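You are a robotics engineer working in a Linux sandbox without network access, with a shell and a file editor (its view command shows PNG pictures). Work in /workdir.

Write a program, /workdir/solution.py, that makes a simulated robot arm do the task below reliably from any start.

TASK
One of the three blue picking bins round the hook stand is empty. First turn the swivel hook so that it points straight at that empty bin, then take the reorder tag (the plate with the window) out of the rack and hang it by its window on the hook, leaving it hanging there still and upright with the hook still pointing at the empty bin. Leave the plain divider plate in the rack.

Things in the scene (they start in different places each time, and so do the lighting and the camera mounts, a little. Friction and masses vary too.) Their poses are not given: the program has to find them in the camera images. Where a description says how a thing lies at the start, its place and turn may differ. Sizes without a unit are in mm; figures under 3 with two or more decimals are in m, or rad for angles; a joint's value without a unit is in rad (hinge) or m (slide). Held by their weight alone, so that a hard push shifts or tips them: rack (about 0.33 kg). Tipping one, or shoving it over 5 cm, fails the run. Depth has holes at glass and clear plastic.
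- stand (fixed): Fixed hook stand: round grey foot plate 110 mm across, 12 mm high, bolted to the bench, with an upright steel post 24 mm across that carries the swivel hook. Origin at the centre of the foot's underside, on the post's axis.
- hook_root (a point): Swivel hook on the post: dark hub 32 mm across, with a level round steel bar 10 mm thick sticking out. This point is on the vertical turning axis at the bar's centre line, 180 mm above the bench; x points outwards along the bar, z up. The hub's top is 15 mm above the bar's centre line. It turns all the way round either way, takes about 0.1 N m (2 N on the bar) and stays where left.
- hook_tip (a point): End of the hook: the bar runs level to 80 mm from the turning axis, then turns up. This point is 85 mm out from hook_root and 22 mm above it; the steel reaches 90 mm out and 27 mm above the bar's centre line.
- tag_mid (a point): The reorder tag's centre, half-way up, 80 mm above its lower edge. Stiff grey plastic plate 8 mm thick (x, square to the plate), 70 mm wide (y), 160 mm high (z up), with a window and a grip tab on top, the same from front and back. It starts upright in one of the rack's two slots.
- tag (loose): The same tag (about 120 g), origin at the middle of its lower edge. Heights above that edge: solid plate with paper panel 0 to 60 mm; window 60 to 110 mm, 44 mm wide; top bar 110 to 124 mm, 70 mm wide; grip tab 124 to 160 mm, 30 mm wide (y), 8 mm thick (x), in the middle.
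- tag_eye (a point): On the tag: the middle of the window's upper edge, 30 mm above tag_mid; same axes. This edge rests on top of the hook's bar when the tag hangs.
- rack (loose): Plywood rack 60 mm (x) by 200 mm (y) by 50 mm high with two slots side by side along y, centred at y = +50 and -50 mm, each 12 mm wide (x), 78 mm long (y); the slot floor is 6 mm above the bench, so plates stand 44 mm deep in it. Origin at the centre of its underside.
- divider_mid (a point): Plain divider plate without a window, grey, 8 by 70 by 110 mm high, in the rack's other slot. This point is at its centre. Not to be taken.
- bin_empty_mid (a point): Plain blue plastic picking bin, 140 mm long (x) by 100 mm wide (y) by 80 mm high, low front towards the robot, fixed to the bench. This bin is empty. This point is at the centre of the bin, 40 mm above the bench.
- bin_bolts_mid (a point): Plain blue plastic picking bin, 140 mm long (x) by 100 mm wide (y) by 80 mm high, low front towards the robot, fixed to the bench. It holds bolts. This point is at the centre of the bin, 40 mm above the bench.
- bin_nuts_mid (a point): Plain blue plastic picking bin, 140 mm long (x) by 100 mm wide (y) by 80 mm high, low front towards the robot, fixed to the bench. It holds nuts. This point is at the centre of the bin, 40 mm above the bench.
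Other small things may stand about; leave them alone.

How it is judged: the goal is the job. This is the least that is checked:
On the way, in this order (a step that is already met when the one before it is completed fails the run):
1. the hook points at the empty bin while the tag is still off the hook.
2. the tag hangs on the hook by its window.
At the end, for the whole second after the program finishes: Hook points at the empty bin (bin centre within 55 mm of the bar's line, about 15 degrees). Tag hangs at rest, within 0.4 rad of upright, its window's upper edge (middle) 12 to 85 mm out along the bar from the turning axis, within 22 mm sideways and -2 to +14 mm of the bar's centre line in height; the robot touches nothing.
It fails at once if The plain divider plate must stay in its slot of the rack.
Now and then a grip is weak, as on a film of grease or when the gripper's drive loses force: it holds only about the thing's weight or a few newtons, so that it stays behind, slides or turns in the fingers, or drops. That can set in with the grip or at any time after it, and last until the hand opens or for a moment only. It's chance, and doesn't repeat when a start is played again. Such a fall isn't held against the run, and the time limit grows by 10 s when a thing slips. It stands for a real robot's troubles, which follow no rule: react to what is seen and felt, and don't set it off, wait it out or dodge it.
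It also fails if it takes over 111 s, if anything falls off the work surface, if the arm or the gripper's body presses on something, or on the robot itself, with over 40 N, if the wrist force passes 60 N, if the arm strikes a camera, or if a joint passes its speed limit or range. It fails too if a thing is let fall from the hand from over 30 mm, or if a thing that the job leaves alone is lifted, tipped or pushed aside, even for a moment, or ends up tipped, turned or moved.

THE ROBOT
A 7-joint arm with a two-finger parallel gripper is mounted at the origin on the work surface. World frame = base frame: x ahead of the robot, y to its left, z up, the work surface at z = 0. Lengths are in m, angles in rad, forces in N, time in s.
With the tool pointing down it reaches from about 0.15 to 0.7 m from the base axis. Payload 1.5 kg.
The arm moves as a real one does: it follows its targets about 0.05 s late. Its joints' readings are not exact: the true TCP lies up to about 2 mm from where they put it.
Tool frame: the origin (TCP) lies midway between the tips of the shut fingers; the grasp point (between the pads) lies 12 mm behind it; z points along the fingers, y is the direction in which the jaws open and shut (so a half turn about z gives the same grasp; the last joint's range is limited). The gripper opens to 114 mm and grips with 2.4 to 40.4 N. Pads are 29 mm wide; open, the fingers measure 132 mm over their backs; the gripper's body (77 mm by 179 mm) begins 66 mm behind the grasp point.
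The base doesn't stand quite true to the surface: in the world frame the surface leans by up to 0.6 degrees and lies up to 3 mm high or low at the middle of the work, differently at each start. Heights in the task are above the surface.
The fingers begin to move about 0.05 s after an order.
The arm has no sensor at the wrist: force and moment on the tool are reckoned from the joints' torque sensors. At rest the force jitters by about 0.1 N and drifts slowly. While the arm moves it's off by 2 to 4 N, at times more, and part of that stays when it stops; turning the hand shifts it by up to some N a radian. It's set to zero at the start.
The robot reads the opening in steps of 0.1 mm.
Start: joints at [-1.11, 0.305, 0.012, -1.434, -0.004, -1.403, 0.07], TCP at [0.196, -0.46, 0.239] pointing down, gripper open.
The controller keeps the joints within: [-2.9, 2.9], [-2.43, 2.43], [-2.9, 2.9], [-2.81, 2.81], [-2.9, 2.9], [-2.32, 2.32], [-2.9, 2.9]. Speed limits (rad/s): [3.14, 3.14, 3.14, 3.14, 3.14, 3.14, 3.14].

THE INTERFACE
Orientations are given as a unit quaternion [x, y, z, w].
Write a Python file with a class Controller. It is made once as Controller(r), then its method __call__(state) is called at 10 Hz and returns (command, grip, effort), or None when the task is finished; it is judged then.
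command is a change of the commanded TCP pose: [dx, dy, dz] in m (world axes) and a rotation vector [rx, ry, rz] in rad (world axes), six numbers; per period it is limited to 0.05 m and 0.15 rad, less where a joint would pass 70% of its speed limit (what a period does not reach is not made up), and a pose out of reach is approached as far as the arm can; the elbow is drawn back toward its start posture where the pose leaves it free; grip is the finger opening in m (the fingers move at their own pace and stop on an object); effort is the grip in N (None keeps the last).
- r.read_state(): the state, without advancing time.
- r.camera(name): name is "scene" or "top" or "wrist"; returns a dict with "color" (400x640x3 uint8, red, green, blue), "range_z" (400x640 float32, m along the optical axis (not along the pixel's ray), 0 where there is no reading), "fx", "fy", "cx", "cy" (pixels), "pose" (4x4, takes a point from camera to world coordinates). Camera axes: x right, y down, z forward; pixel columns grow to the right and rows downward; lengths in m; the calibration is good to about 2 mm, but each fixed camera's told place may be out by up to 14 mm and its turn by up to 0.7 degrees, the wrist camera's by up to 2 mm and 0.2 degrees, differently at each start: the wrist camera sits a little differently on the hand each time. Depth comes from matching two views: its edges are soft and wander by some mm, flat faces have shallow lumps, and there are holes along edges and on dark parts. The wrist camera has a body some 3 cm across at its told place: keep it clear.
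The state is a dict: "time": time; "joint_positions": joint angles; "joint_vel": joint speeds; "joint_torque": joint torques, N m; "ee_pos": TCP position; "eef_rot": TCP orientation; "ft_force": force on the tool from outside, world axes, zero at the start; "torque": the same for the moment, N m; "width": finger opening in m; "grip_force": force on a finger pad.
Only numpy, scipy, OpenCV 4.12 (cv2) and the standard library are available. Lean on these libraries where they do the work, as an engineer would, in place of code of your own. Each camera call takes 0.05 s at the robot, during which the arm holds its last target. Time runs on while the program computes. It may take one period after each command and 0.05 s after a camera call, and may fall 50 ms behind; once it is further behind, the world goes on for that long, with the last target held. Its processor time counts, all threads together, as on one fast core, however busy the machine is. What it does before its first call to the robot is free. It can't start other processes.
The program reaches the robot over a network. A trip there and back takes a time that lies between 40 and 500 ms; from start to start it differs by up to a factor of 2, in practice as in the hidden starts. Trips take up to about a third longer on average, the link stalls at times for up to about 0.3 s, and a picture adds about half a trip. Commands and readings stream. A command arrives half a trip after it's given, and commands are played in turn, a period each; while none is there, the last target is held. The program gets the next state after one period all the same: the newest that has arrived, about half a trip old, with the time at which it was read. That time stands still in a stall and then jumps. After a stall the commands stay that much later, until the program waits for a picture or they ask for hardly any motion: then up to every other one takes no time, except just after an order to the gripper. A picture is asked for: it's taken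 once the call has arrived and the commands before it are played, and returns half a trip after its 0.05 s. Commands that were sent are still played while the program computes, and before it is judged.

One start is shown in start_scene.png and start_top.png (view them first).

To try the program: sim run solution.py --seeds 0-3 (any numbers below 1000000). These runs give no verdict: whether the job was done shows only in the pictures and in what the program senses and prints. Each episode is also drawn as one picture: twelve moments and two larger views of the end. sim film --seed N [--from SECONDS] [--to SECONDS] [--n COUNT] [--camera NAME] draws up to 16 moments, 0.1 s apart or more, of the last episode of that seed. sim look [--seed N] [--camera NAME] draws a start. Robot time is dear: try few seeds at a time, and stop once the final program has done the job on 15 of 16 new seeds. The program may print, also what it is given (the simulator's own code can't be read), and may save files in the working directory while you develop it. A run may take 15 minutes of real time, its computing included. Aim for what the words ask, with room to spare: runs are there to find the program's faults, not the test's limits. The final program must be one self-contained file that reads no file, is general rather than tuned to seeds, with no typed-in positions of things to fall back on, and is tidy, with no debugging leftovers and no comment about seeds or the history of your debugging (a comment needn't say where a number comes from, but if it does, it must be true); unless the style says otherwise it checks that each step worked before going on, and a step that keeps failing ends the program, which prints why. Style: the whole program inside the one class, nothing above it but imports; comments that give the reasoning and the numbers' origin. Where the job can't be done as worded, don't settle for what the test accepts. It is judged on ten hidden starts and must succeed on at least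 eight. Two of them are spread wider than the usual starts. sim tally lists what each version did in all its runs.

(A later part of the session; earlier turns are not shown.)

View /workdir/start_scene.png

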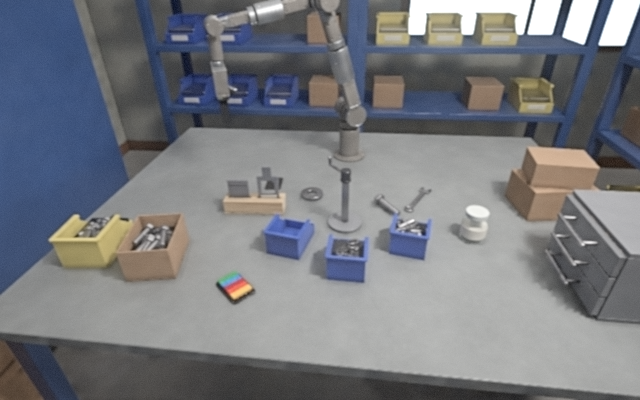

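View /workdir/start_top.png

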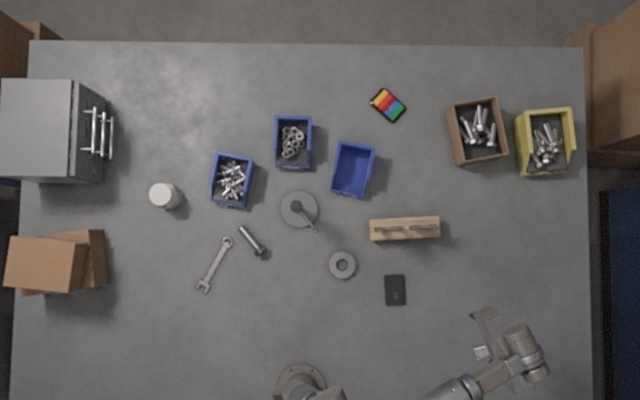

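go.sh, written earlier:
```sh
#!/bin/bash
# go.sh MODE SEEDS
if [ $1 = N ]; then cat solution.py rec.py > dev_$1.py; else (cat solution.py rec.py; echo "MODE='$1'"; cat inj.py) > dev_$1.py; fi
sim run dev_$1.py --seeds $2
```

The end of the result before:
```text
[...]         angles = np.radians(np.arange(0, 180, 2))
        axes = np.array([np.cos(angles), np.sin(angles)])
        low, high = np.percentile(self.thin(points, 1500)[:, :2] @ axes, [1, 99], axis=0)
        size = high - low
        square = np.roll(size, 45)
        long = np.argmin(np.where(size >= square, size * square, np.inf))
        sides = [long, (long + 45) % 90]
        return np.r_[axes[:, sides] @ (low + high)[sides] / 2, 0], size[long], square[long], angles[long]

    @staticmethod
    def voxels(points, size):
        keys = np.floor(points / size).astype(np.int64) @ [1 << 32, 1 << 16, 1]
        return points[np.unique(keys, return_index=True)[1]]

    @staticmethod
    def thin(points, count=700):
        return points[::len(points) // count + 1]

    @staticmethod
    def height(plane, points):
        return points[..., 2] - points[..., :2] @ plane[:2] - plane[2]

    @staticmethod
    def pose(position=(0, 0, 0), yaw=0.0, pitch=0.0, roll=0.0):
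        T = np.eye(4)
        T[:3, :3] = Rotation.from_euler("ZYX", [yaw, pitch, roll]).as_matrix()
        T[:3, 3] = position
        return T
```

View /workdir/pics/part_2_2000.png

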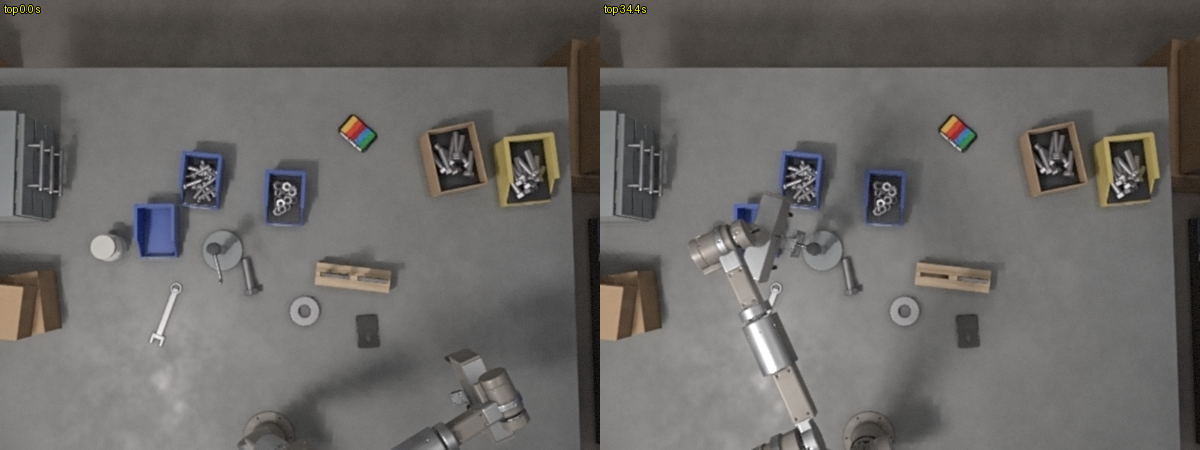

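```bash
cd /workdir && mkdir -p /tmp/d && for s in $(seq 2000 2015); do f=$(sim film --seed $s --n 2 --camera top | awk '{print $2}'); cp $f /tmp/d/$s.png; done; python3 -c "
import cv2,numpy as np
ims=[]
for s in range(2000,2016):
    im=cv2.imread(f'/tmp/d/{s}.png',0)
    a,b=im[:,:600],im[:,600:]
    o=np.dstack([b,b,a])[100:400,50:500]
    o=cv2.convertScaleAbs(o,alpha=1.4)
    o=cv2.resize(o,None,fx=1.5,fy=1.5)
    cv2.putText(o,str(s),(10,30),0,1,(0,255,255),2)
    ims.append(o)
for k in range(2):
    g=ims[8*k:8*k+8]
    cv2.imwrite(f'/tmp/o{k}.png',np.vstack([np.hstack(g[i:i+2]) for i in range(0,8,2)]))
"
```

View /tmp/o0.png

View /tmp/o1.png

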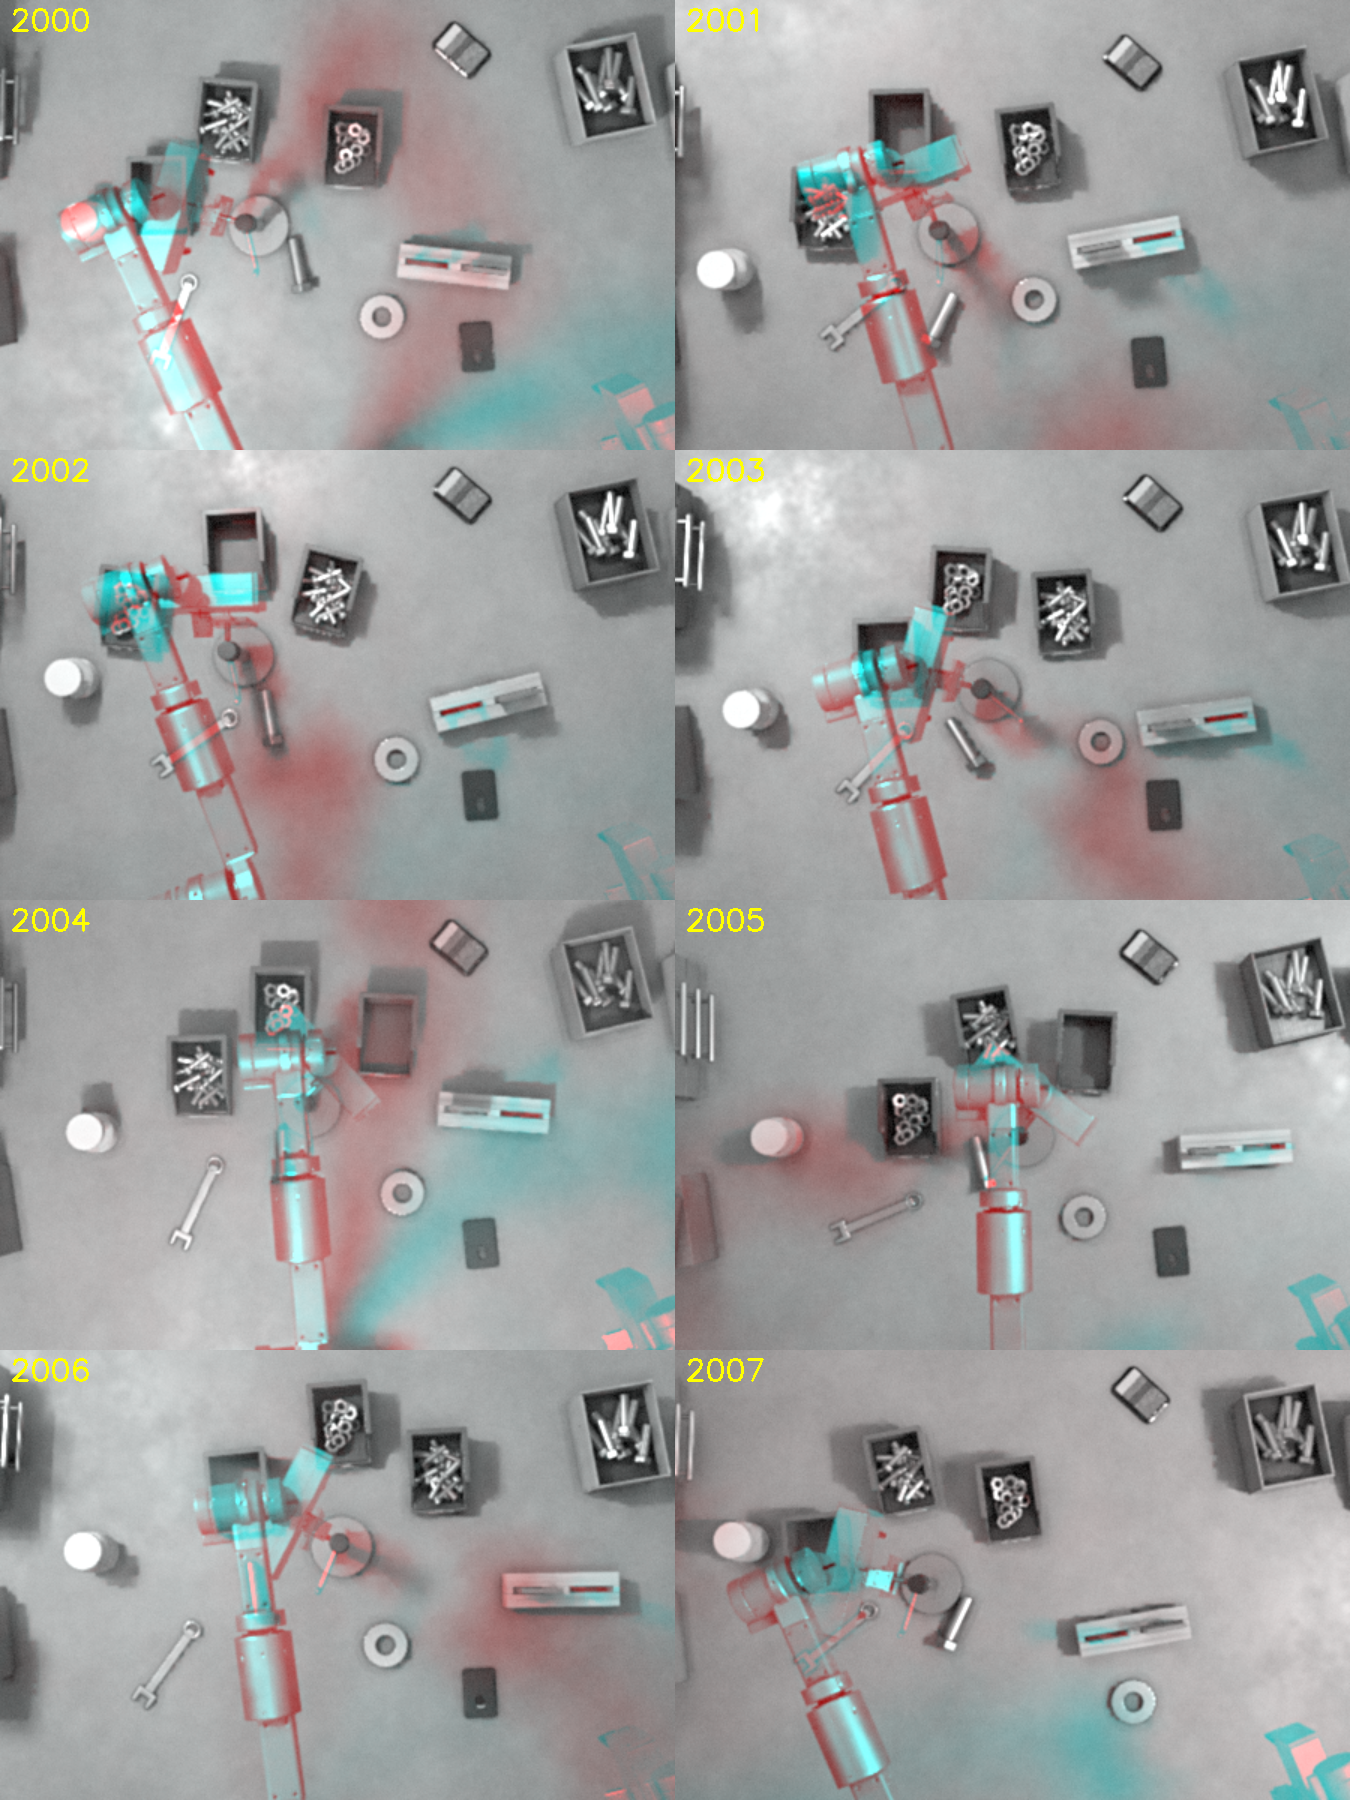

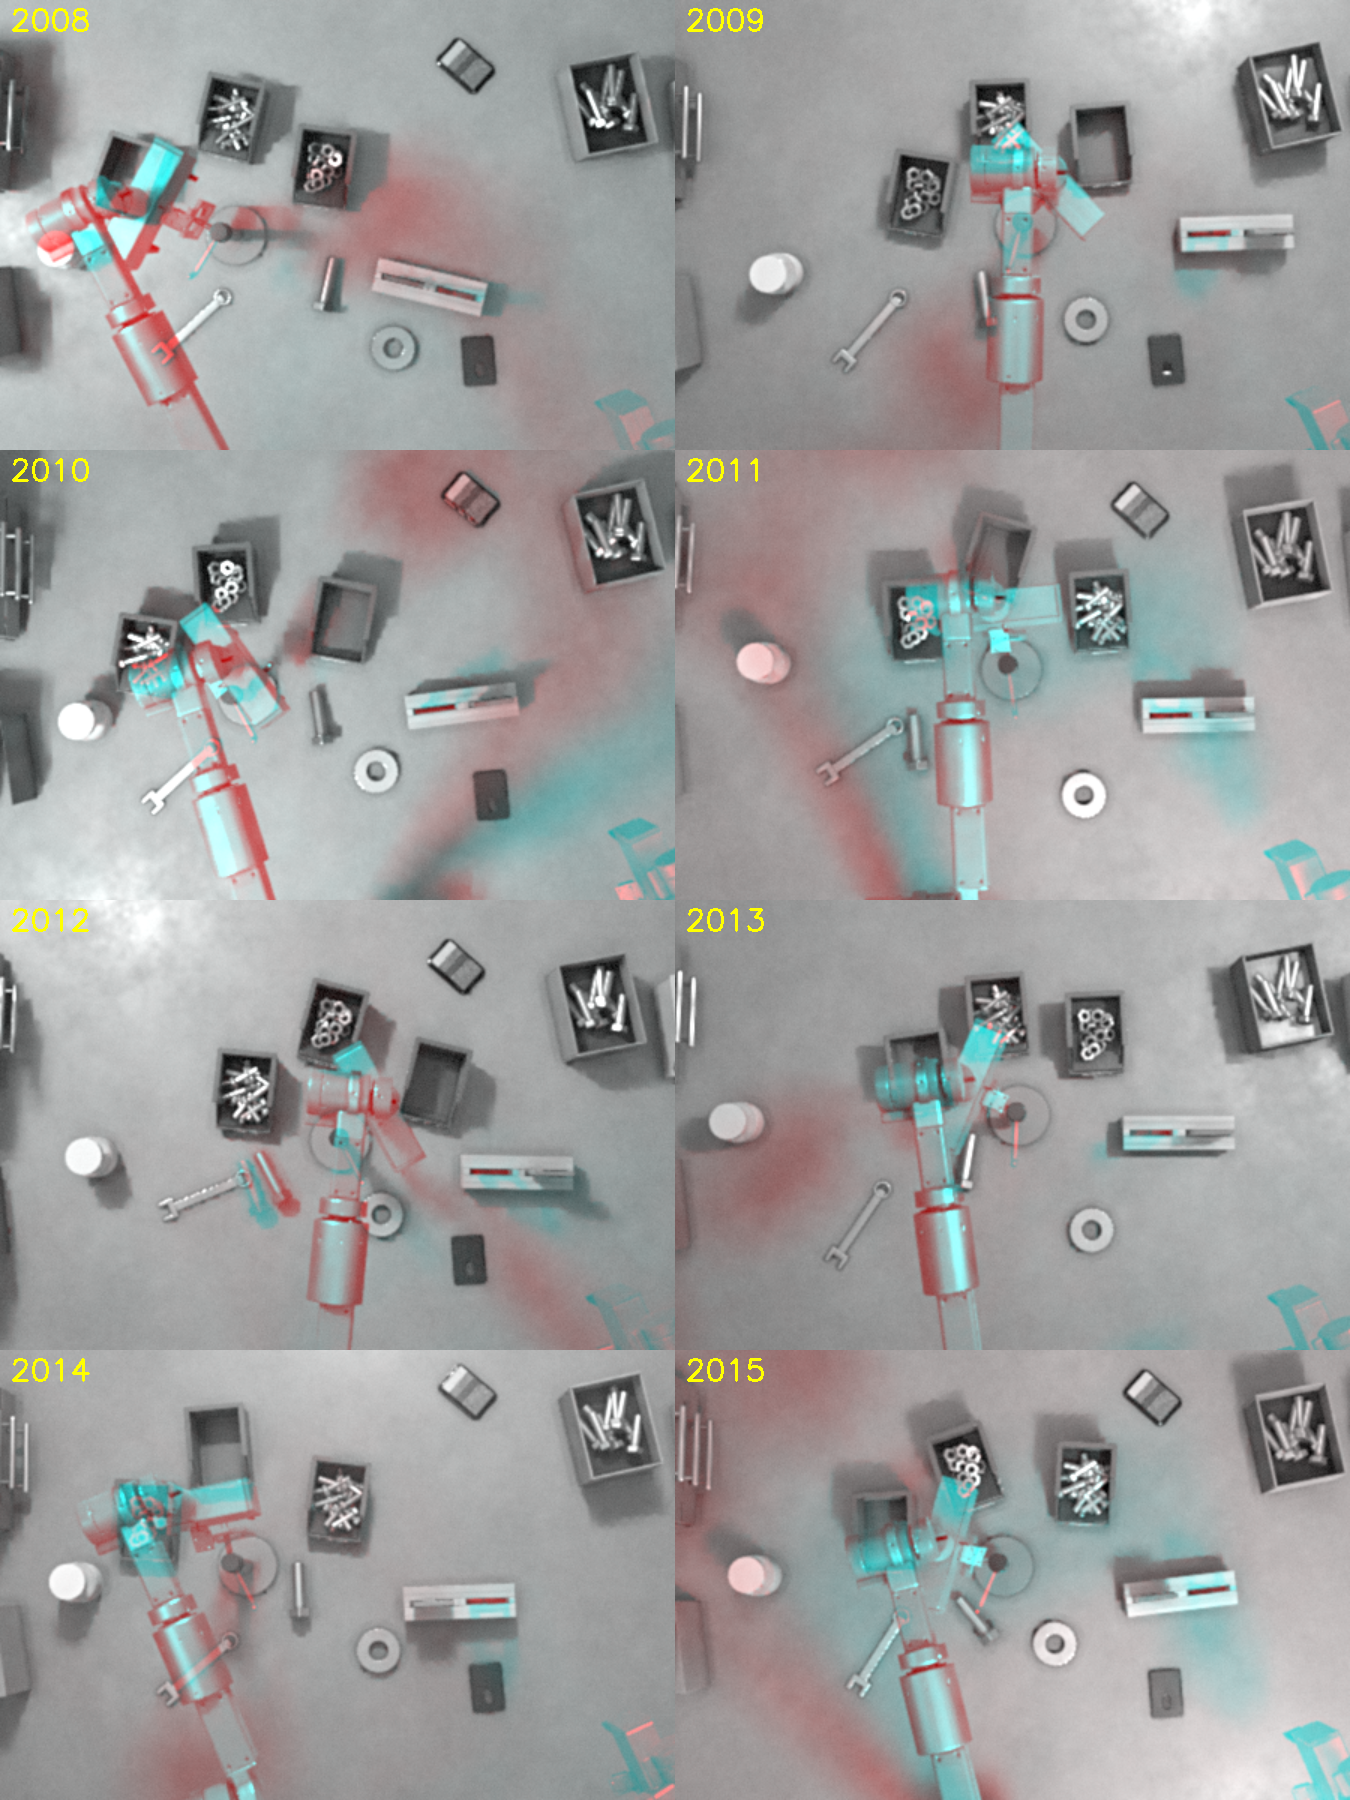

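```bash
cd /workdir && sim film --seed 2012 --from 0 --to 1.5 --n 6 --camera top; sim film --seed 2012 --n 16 --camera top
```

```text
picture: /workdir/pics/part_19_2012.png
picture: /workdir/pics/part_20_2012.png
```

View /workdir/pics/part_19_2012.png

View /workdir/pics/part_20_2012.png

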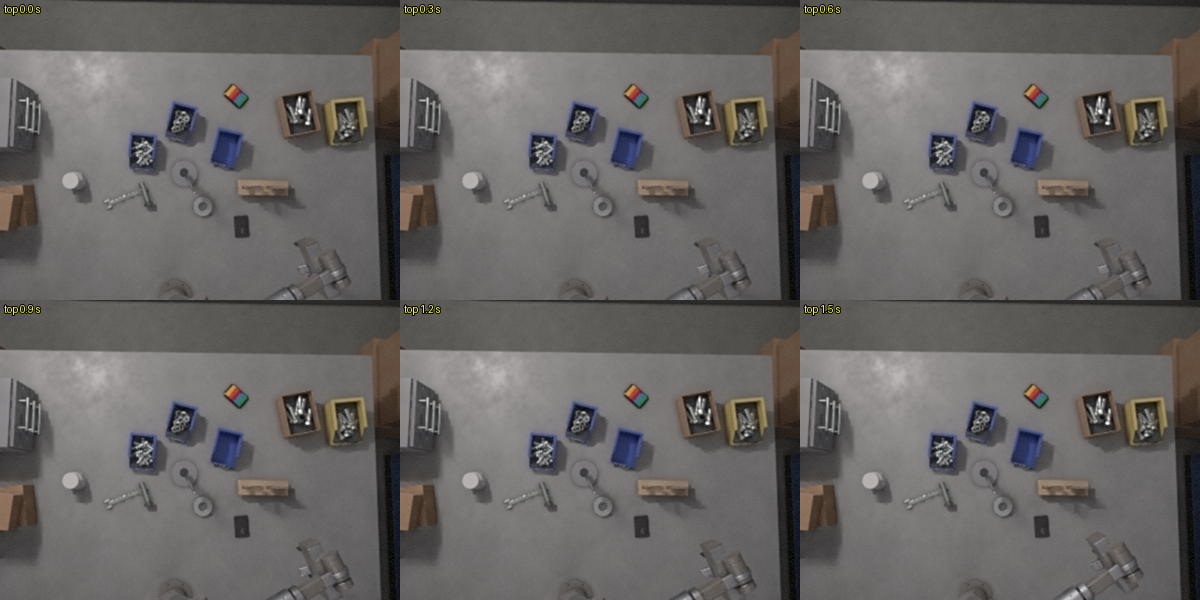

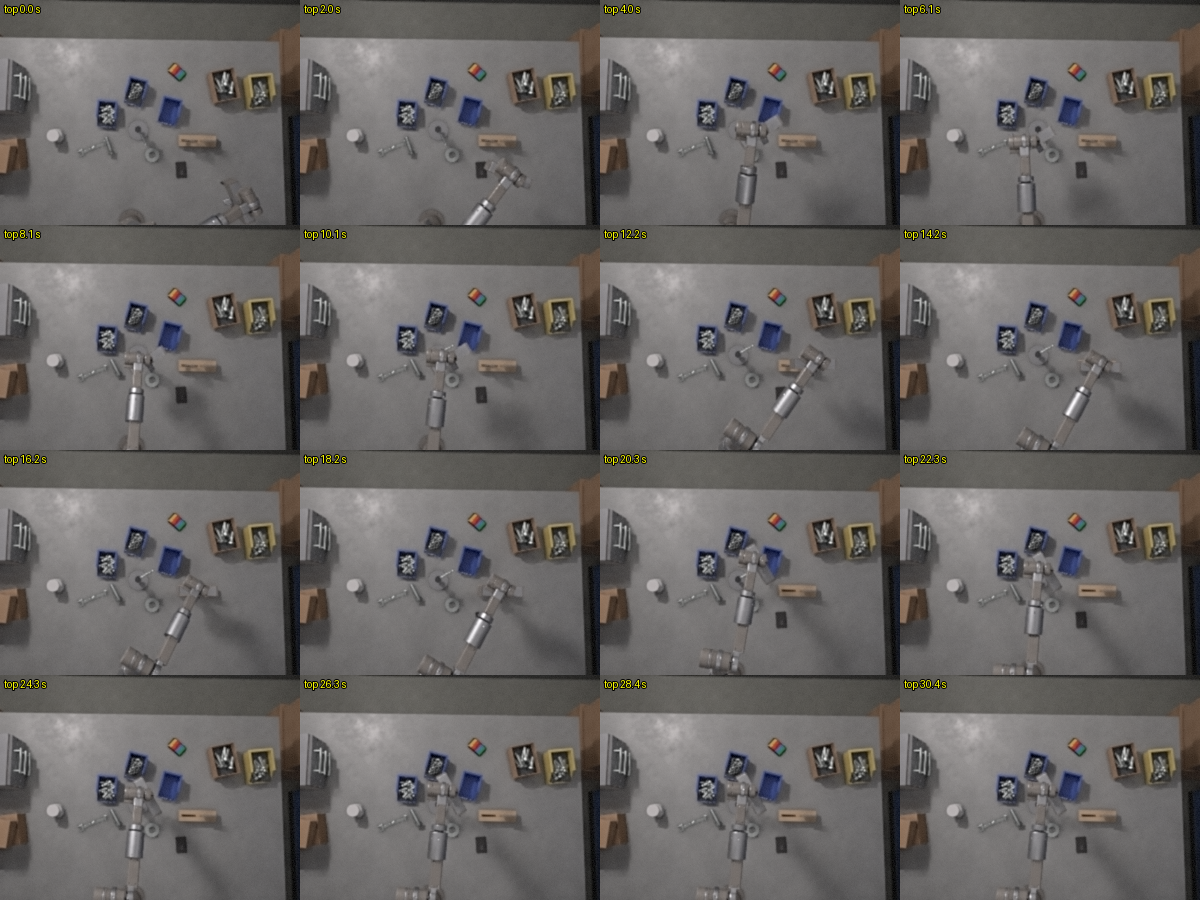

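```bash
cd /workdir && sim film --seed 2012 --from 2 --to 11 --n 12 --camera scene; cat > idle.py <<'E'
import numpy as np
class Controller:
    def __init__(self, r): pass
    def __call__(self, s):
        return None if s["time"] > 15 else (np.zeros(6), 0.114, None)
E
sim run idle.py --seeds 2012; sim tally | tail -2; sim film --seed 2012 --n 2 --camera top
```

```text
picture: /workdir/pics/part_21_2012.png
seed 2012: ran (16.54 s)
  peaks (forces smoothed over 0.04 s; joint_speed as a share of its limit): {'wrist_N': 0.3, 'joint_speed': 0.01}
seed 2012 drawn, picture: /workdir/pics/film_63_2012.png
1 run
version 22, solution.py as it stands: 16 runs, on seeds 2000-2015; peak wrist force 8 N, highest fall 0 mm, largest shift of a thing to be left alone 65 mm
version 23, idle.py: 1 runs, on seeds 2012; peak wrist force 0 N, highest fall 0 mm, largest shift of a thing to be left alone 65 mm
picture: /workdir/pics/part_22_2012.png
```

View /workdir/pics/part_22_2012.png

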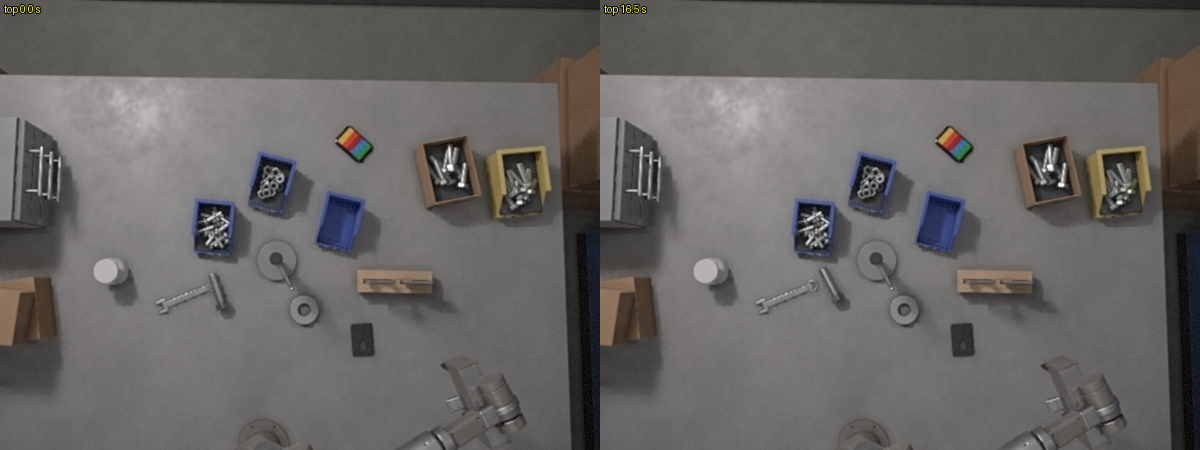

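```bash
cd /workdir && f=$(sim film --seed 25 --n 2 --camera top | awk '{print $2}'); python3 -c "
import cv2,numpy as np
im=cv2.imread('$f',0)
a,b=im[:,:600],im[:,600:]
o=np.dstack([b,b,a])[100:400,50:500]
cv2.imwrite('/tmp/o25.png',cv2.resize(cv2.convertScaleAbs(o,alpha=1.4),None,fx=2.5,fy=2.5))
"; sim film --seed 25 --from 16 --to 61 --n 16 --camera top
```

View /tmp/o25.png

```text
picture: /workdir/pics/part_24_25.png
```

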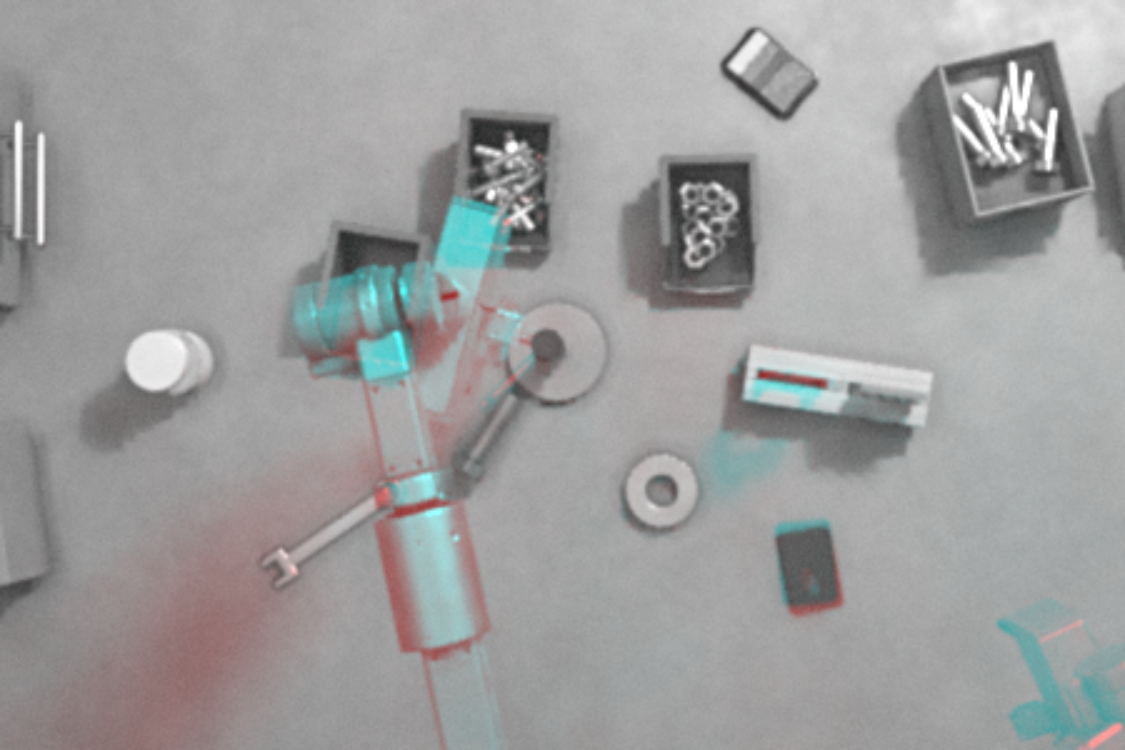

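View /workdir/pics/part_24_25.png

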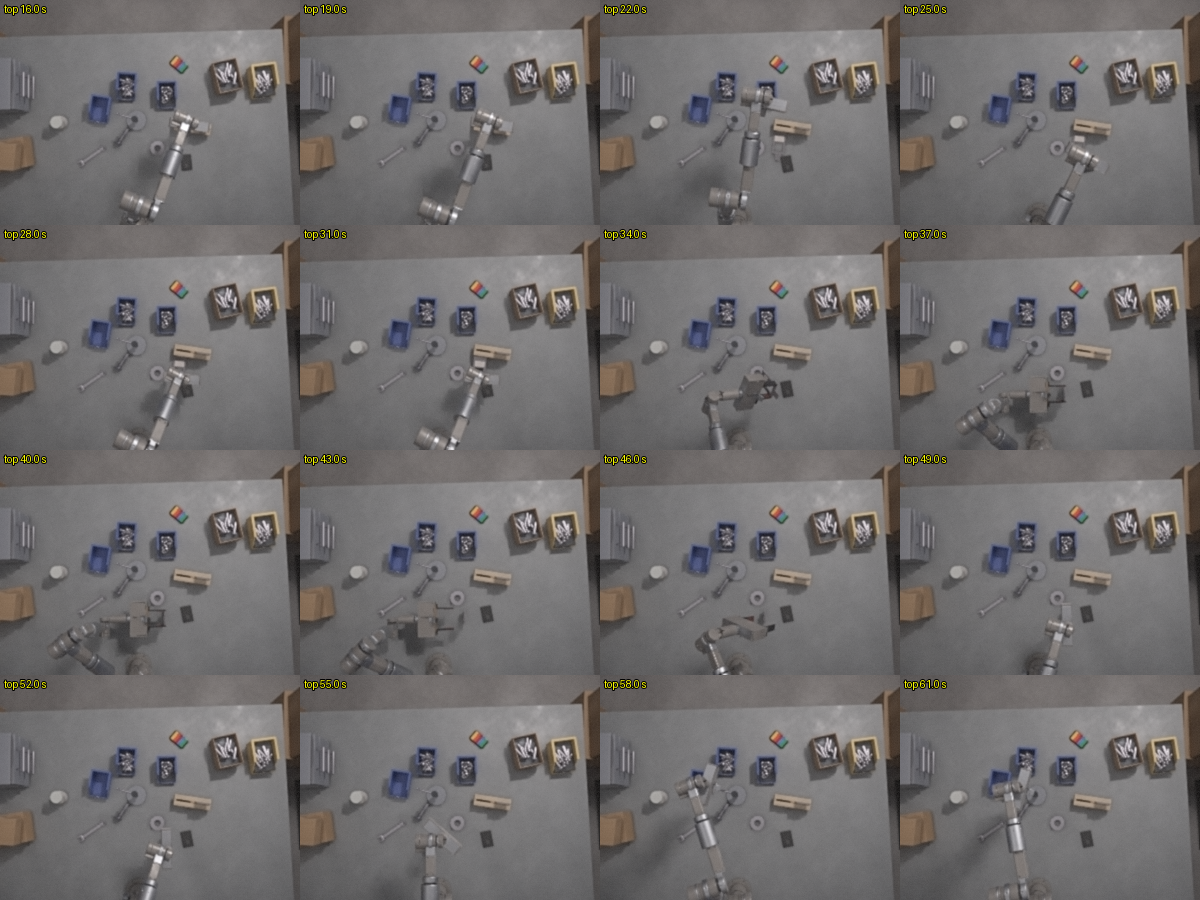

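```bash
cd /workdir && f=$(sim film --seed 25 --from 0 --to 22 --n 2 --camera top | awk '{print $2}'); g=$(sim film --seed 25 --from 22 --to 60 --n 2 --camera top | awk '{print $2}'); python3 -c "
import cv2,numpy as np
a=cv2.imread('$f');b=cv2.imread('$g')
c=[x[270:370,320:420] for x in (a[:,:600],a[:,600:],b[:,600:])]
c=[cv2.resize(cv2.convertScaleAbs(x,alpha=1.5),None,fx=4,fy=4) for x in c]
o=np.hstack(c)
for y in range(0,400,40): cv2.line(o,(0,y),(1200,y),(0,255,255),1)
cv2.imwrite('/tmp/z.png',o)
"
```

View /tmp/z.png

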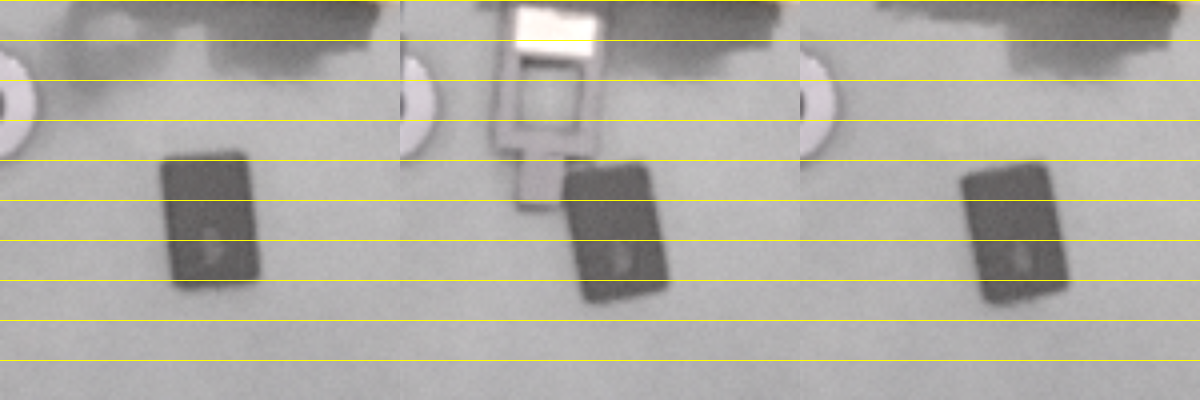

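```bash
cd /workdir && mkdir -p scratch && mv coarse.py data dev*.py ed.py fit0.py go.sh idle.py inj.py kin.py looks.txt m.png m[123].png off.py probe.py rec.py showrec.py t[0-9]*.py util.py v1.py v2.py scratch/ ; ls; md5sum solution.py; sim tally solution.py | tail -3
```

```text
pics
scratch
solution.py
start_scene.png
start_top.png
a881ec286d9ae4ba7f1ba50d722052d7  solution.py
version 21, dev_B.py: 1 runs, on seeds 25; peak wrist force 10 N, highest fall 56 mm, largest shift of a thing to be left alone 9 mm
version 22, solution.py as it stands: 16 runs, on seeds 2000-2015; peak wrist force 8 N, highest fall 0 mm, largest shift of a thing to be left alone 65 mm
version 23, idle.py: 1 runs, on seeds 2012; peak wrist force 0 N, highest fall 0 mm, largest shift of a thing to be left alone 65 mm
```

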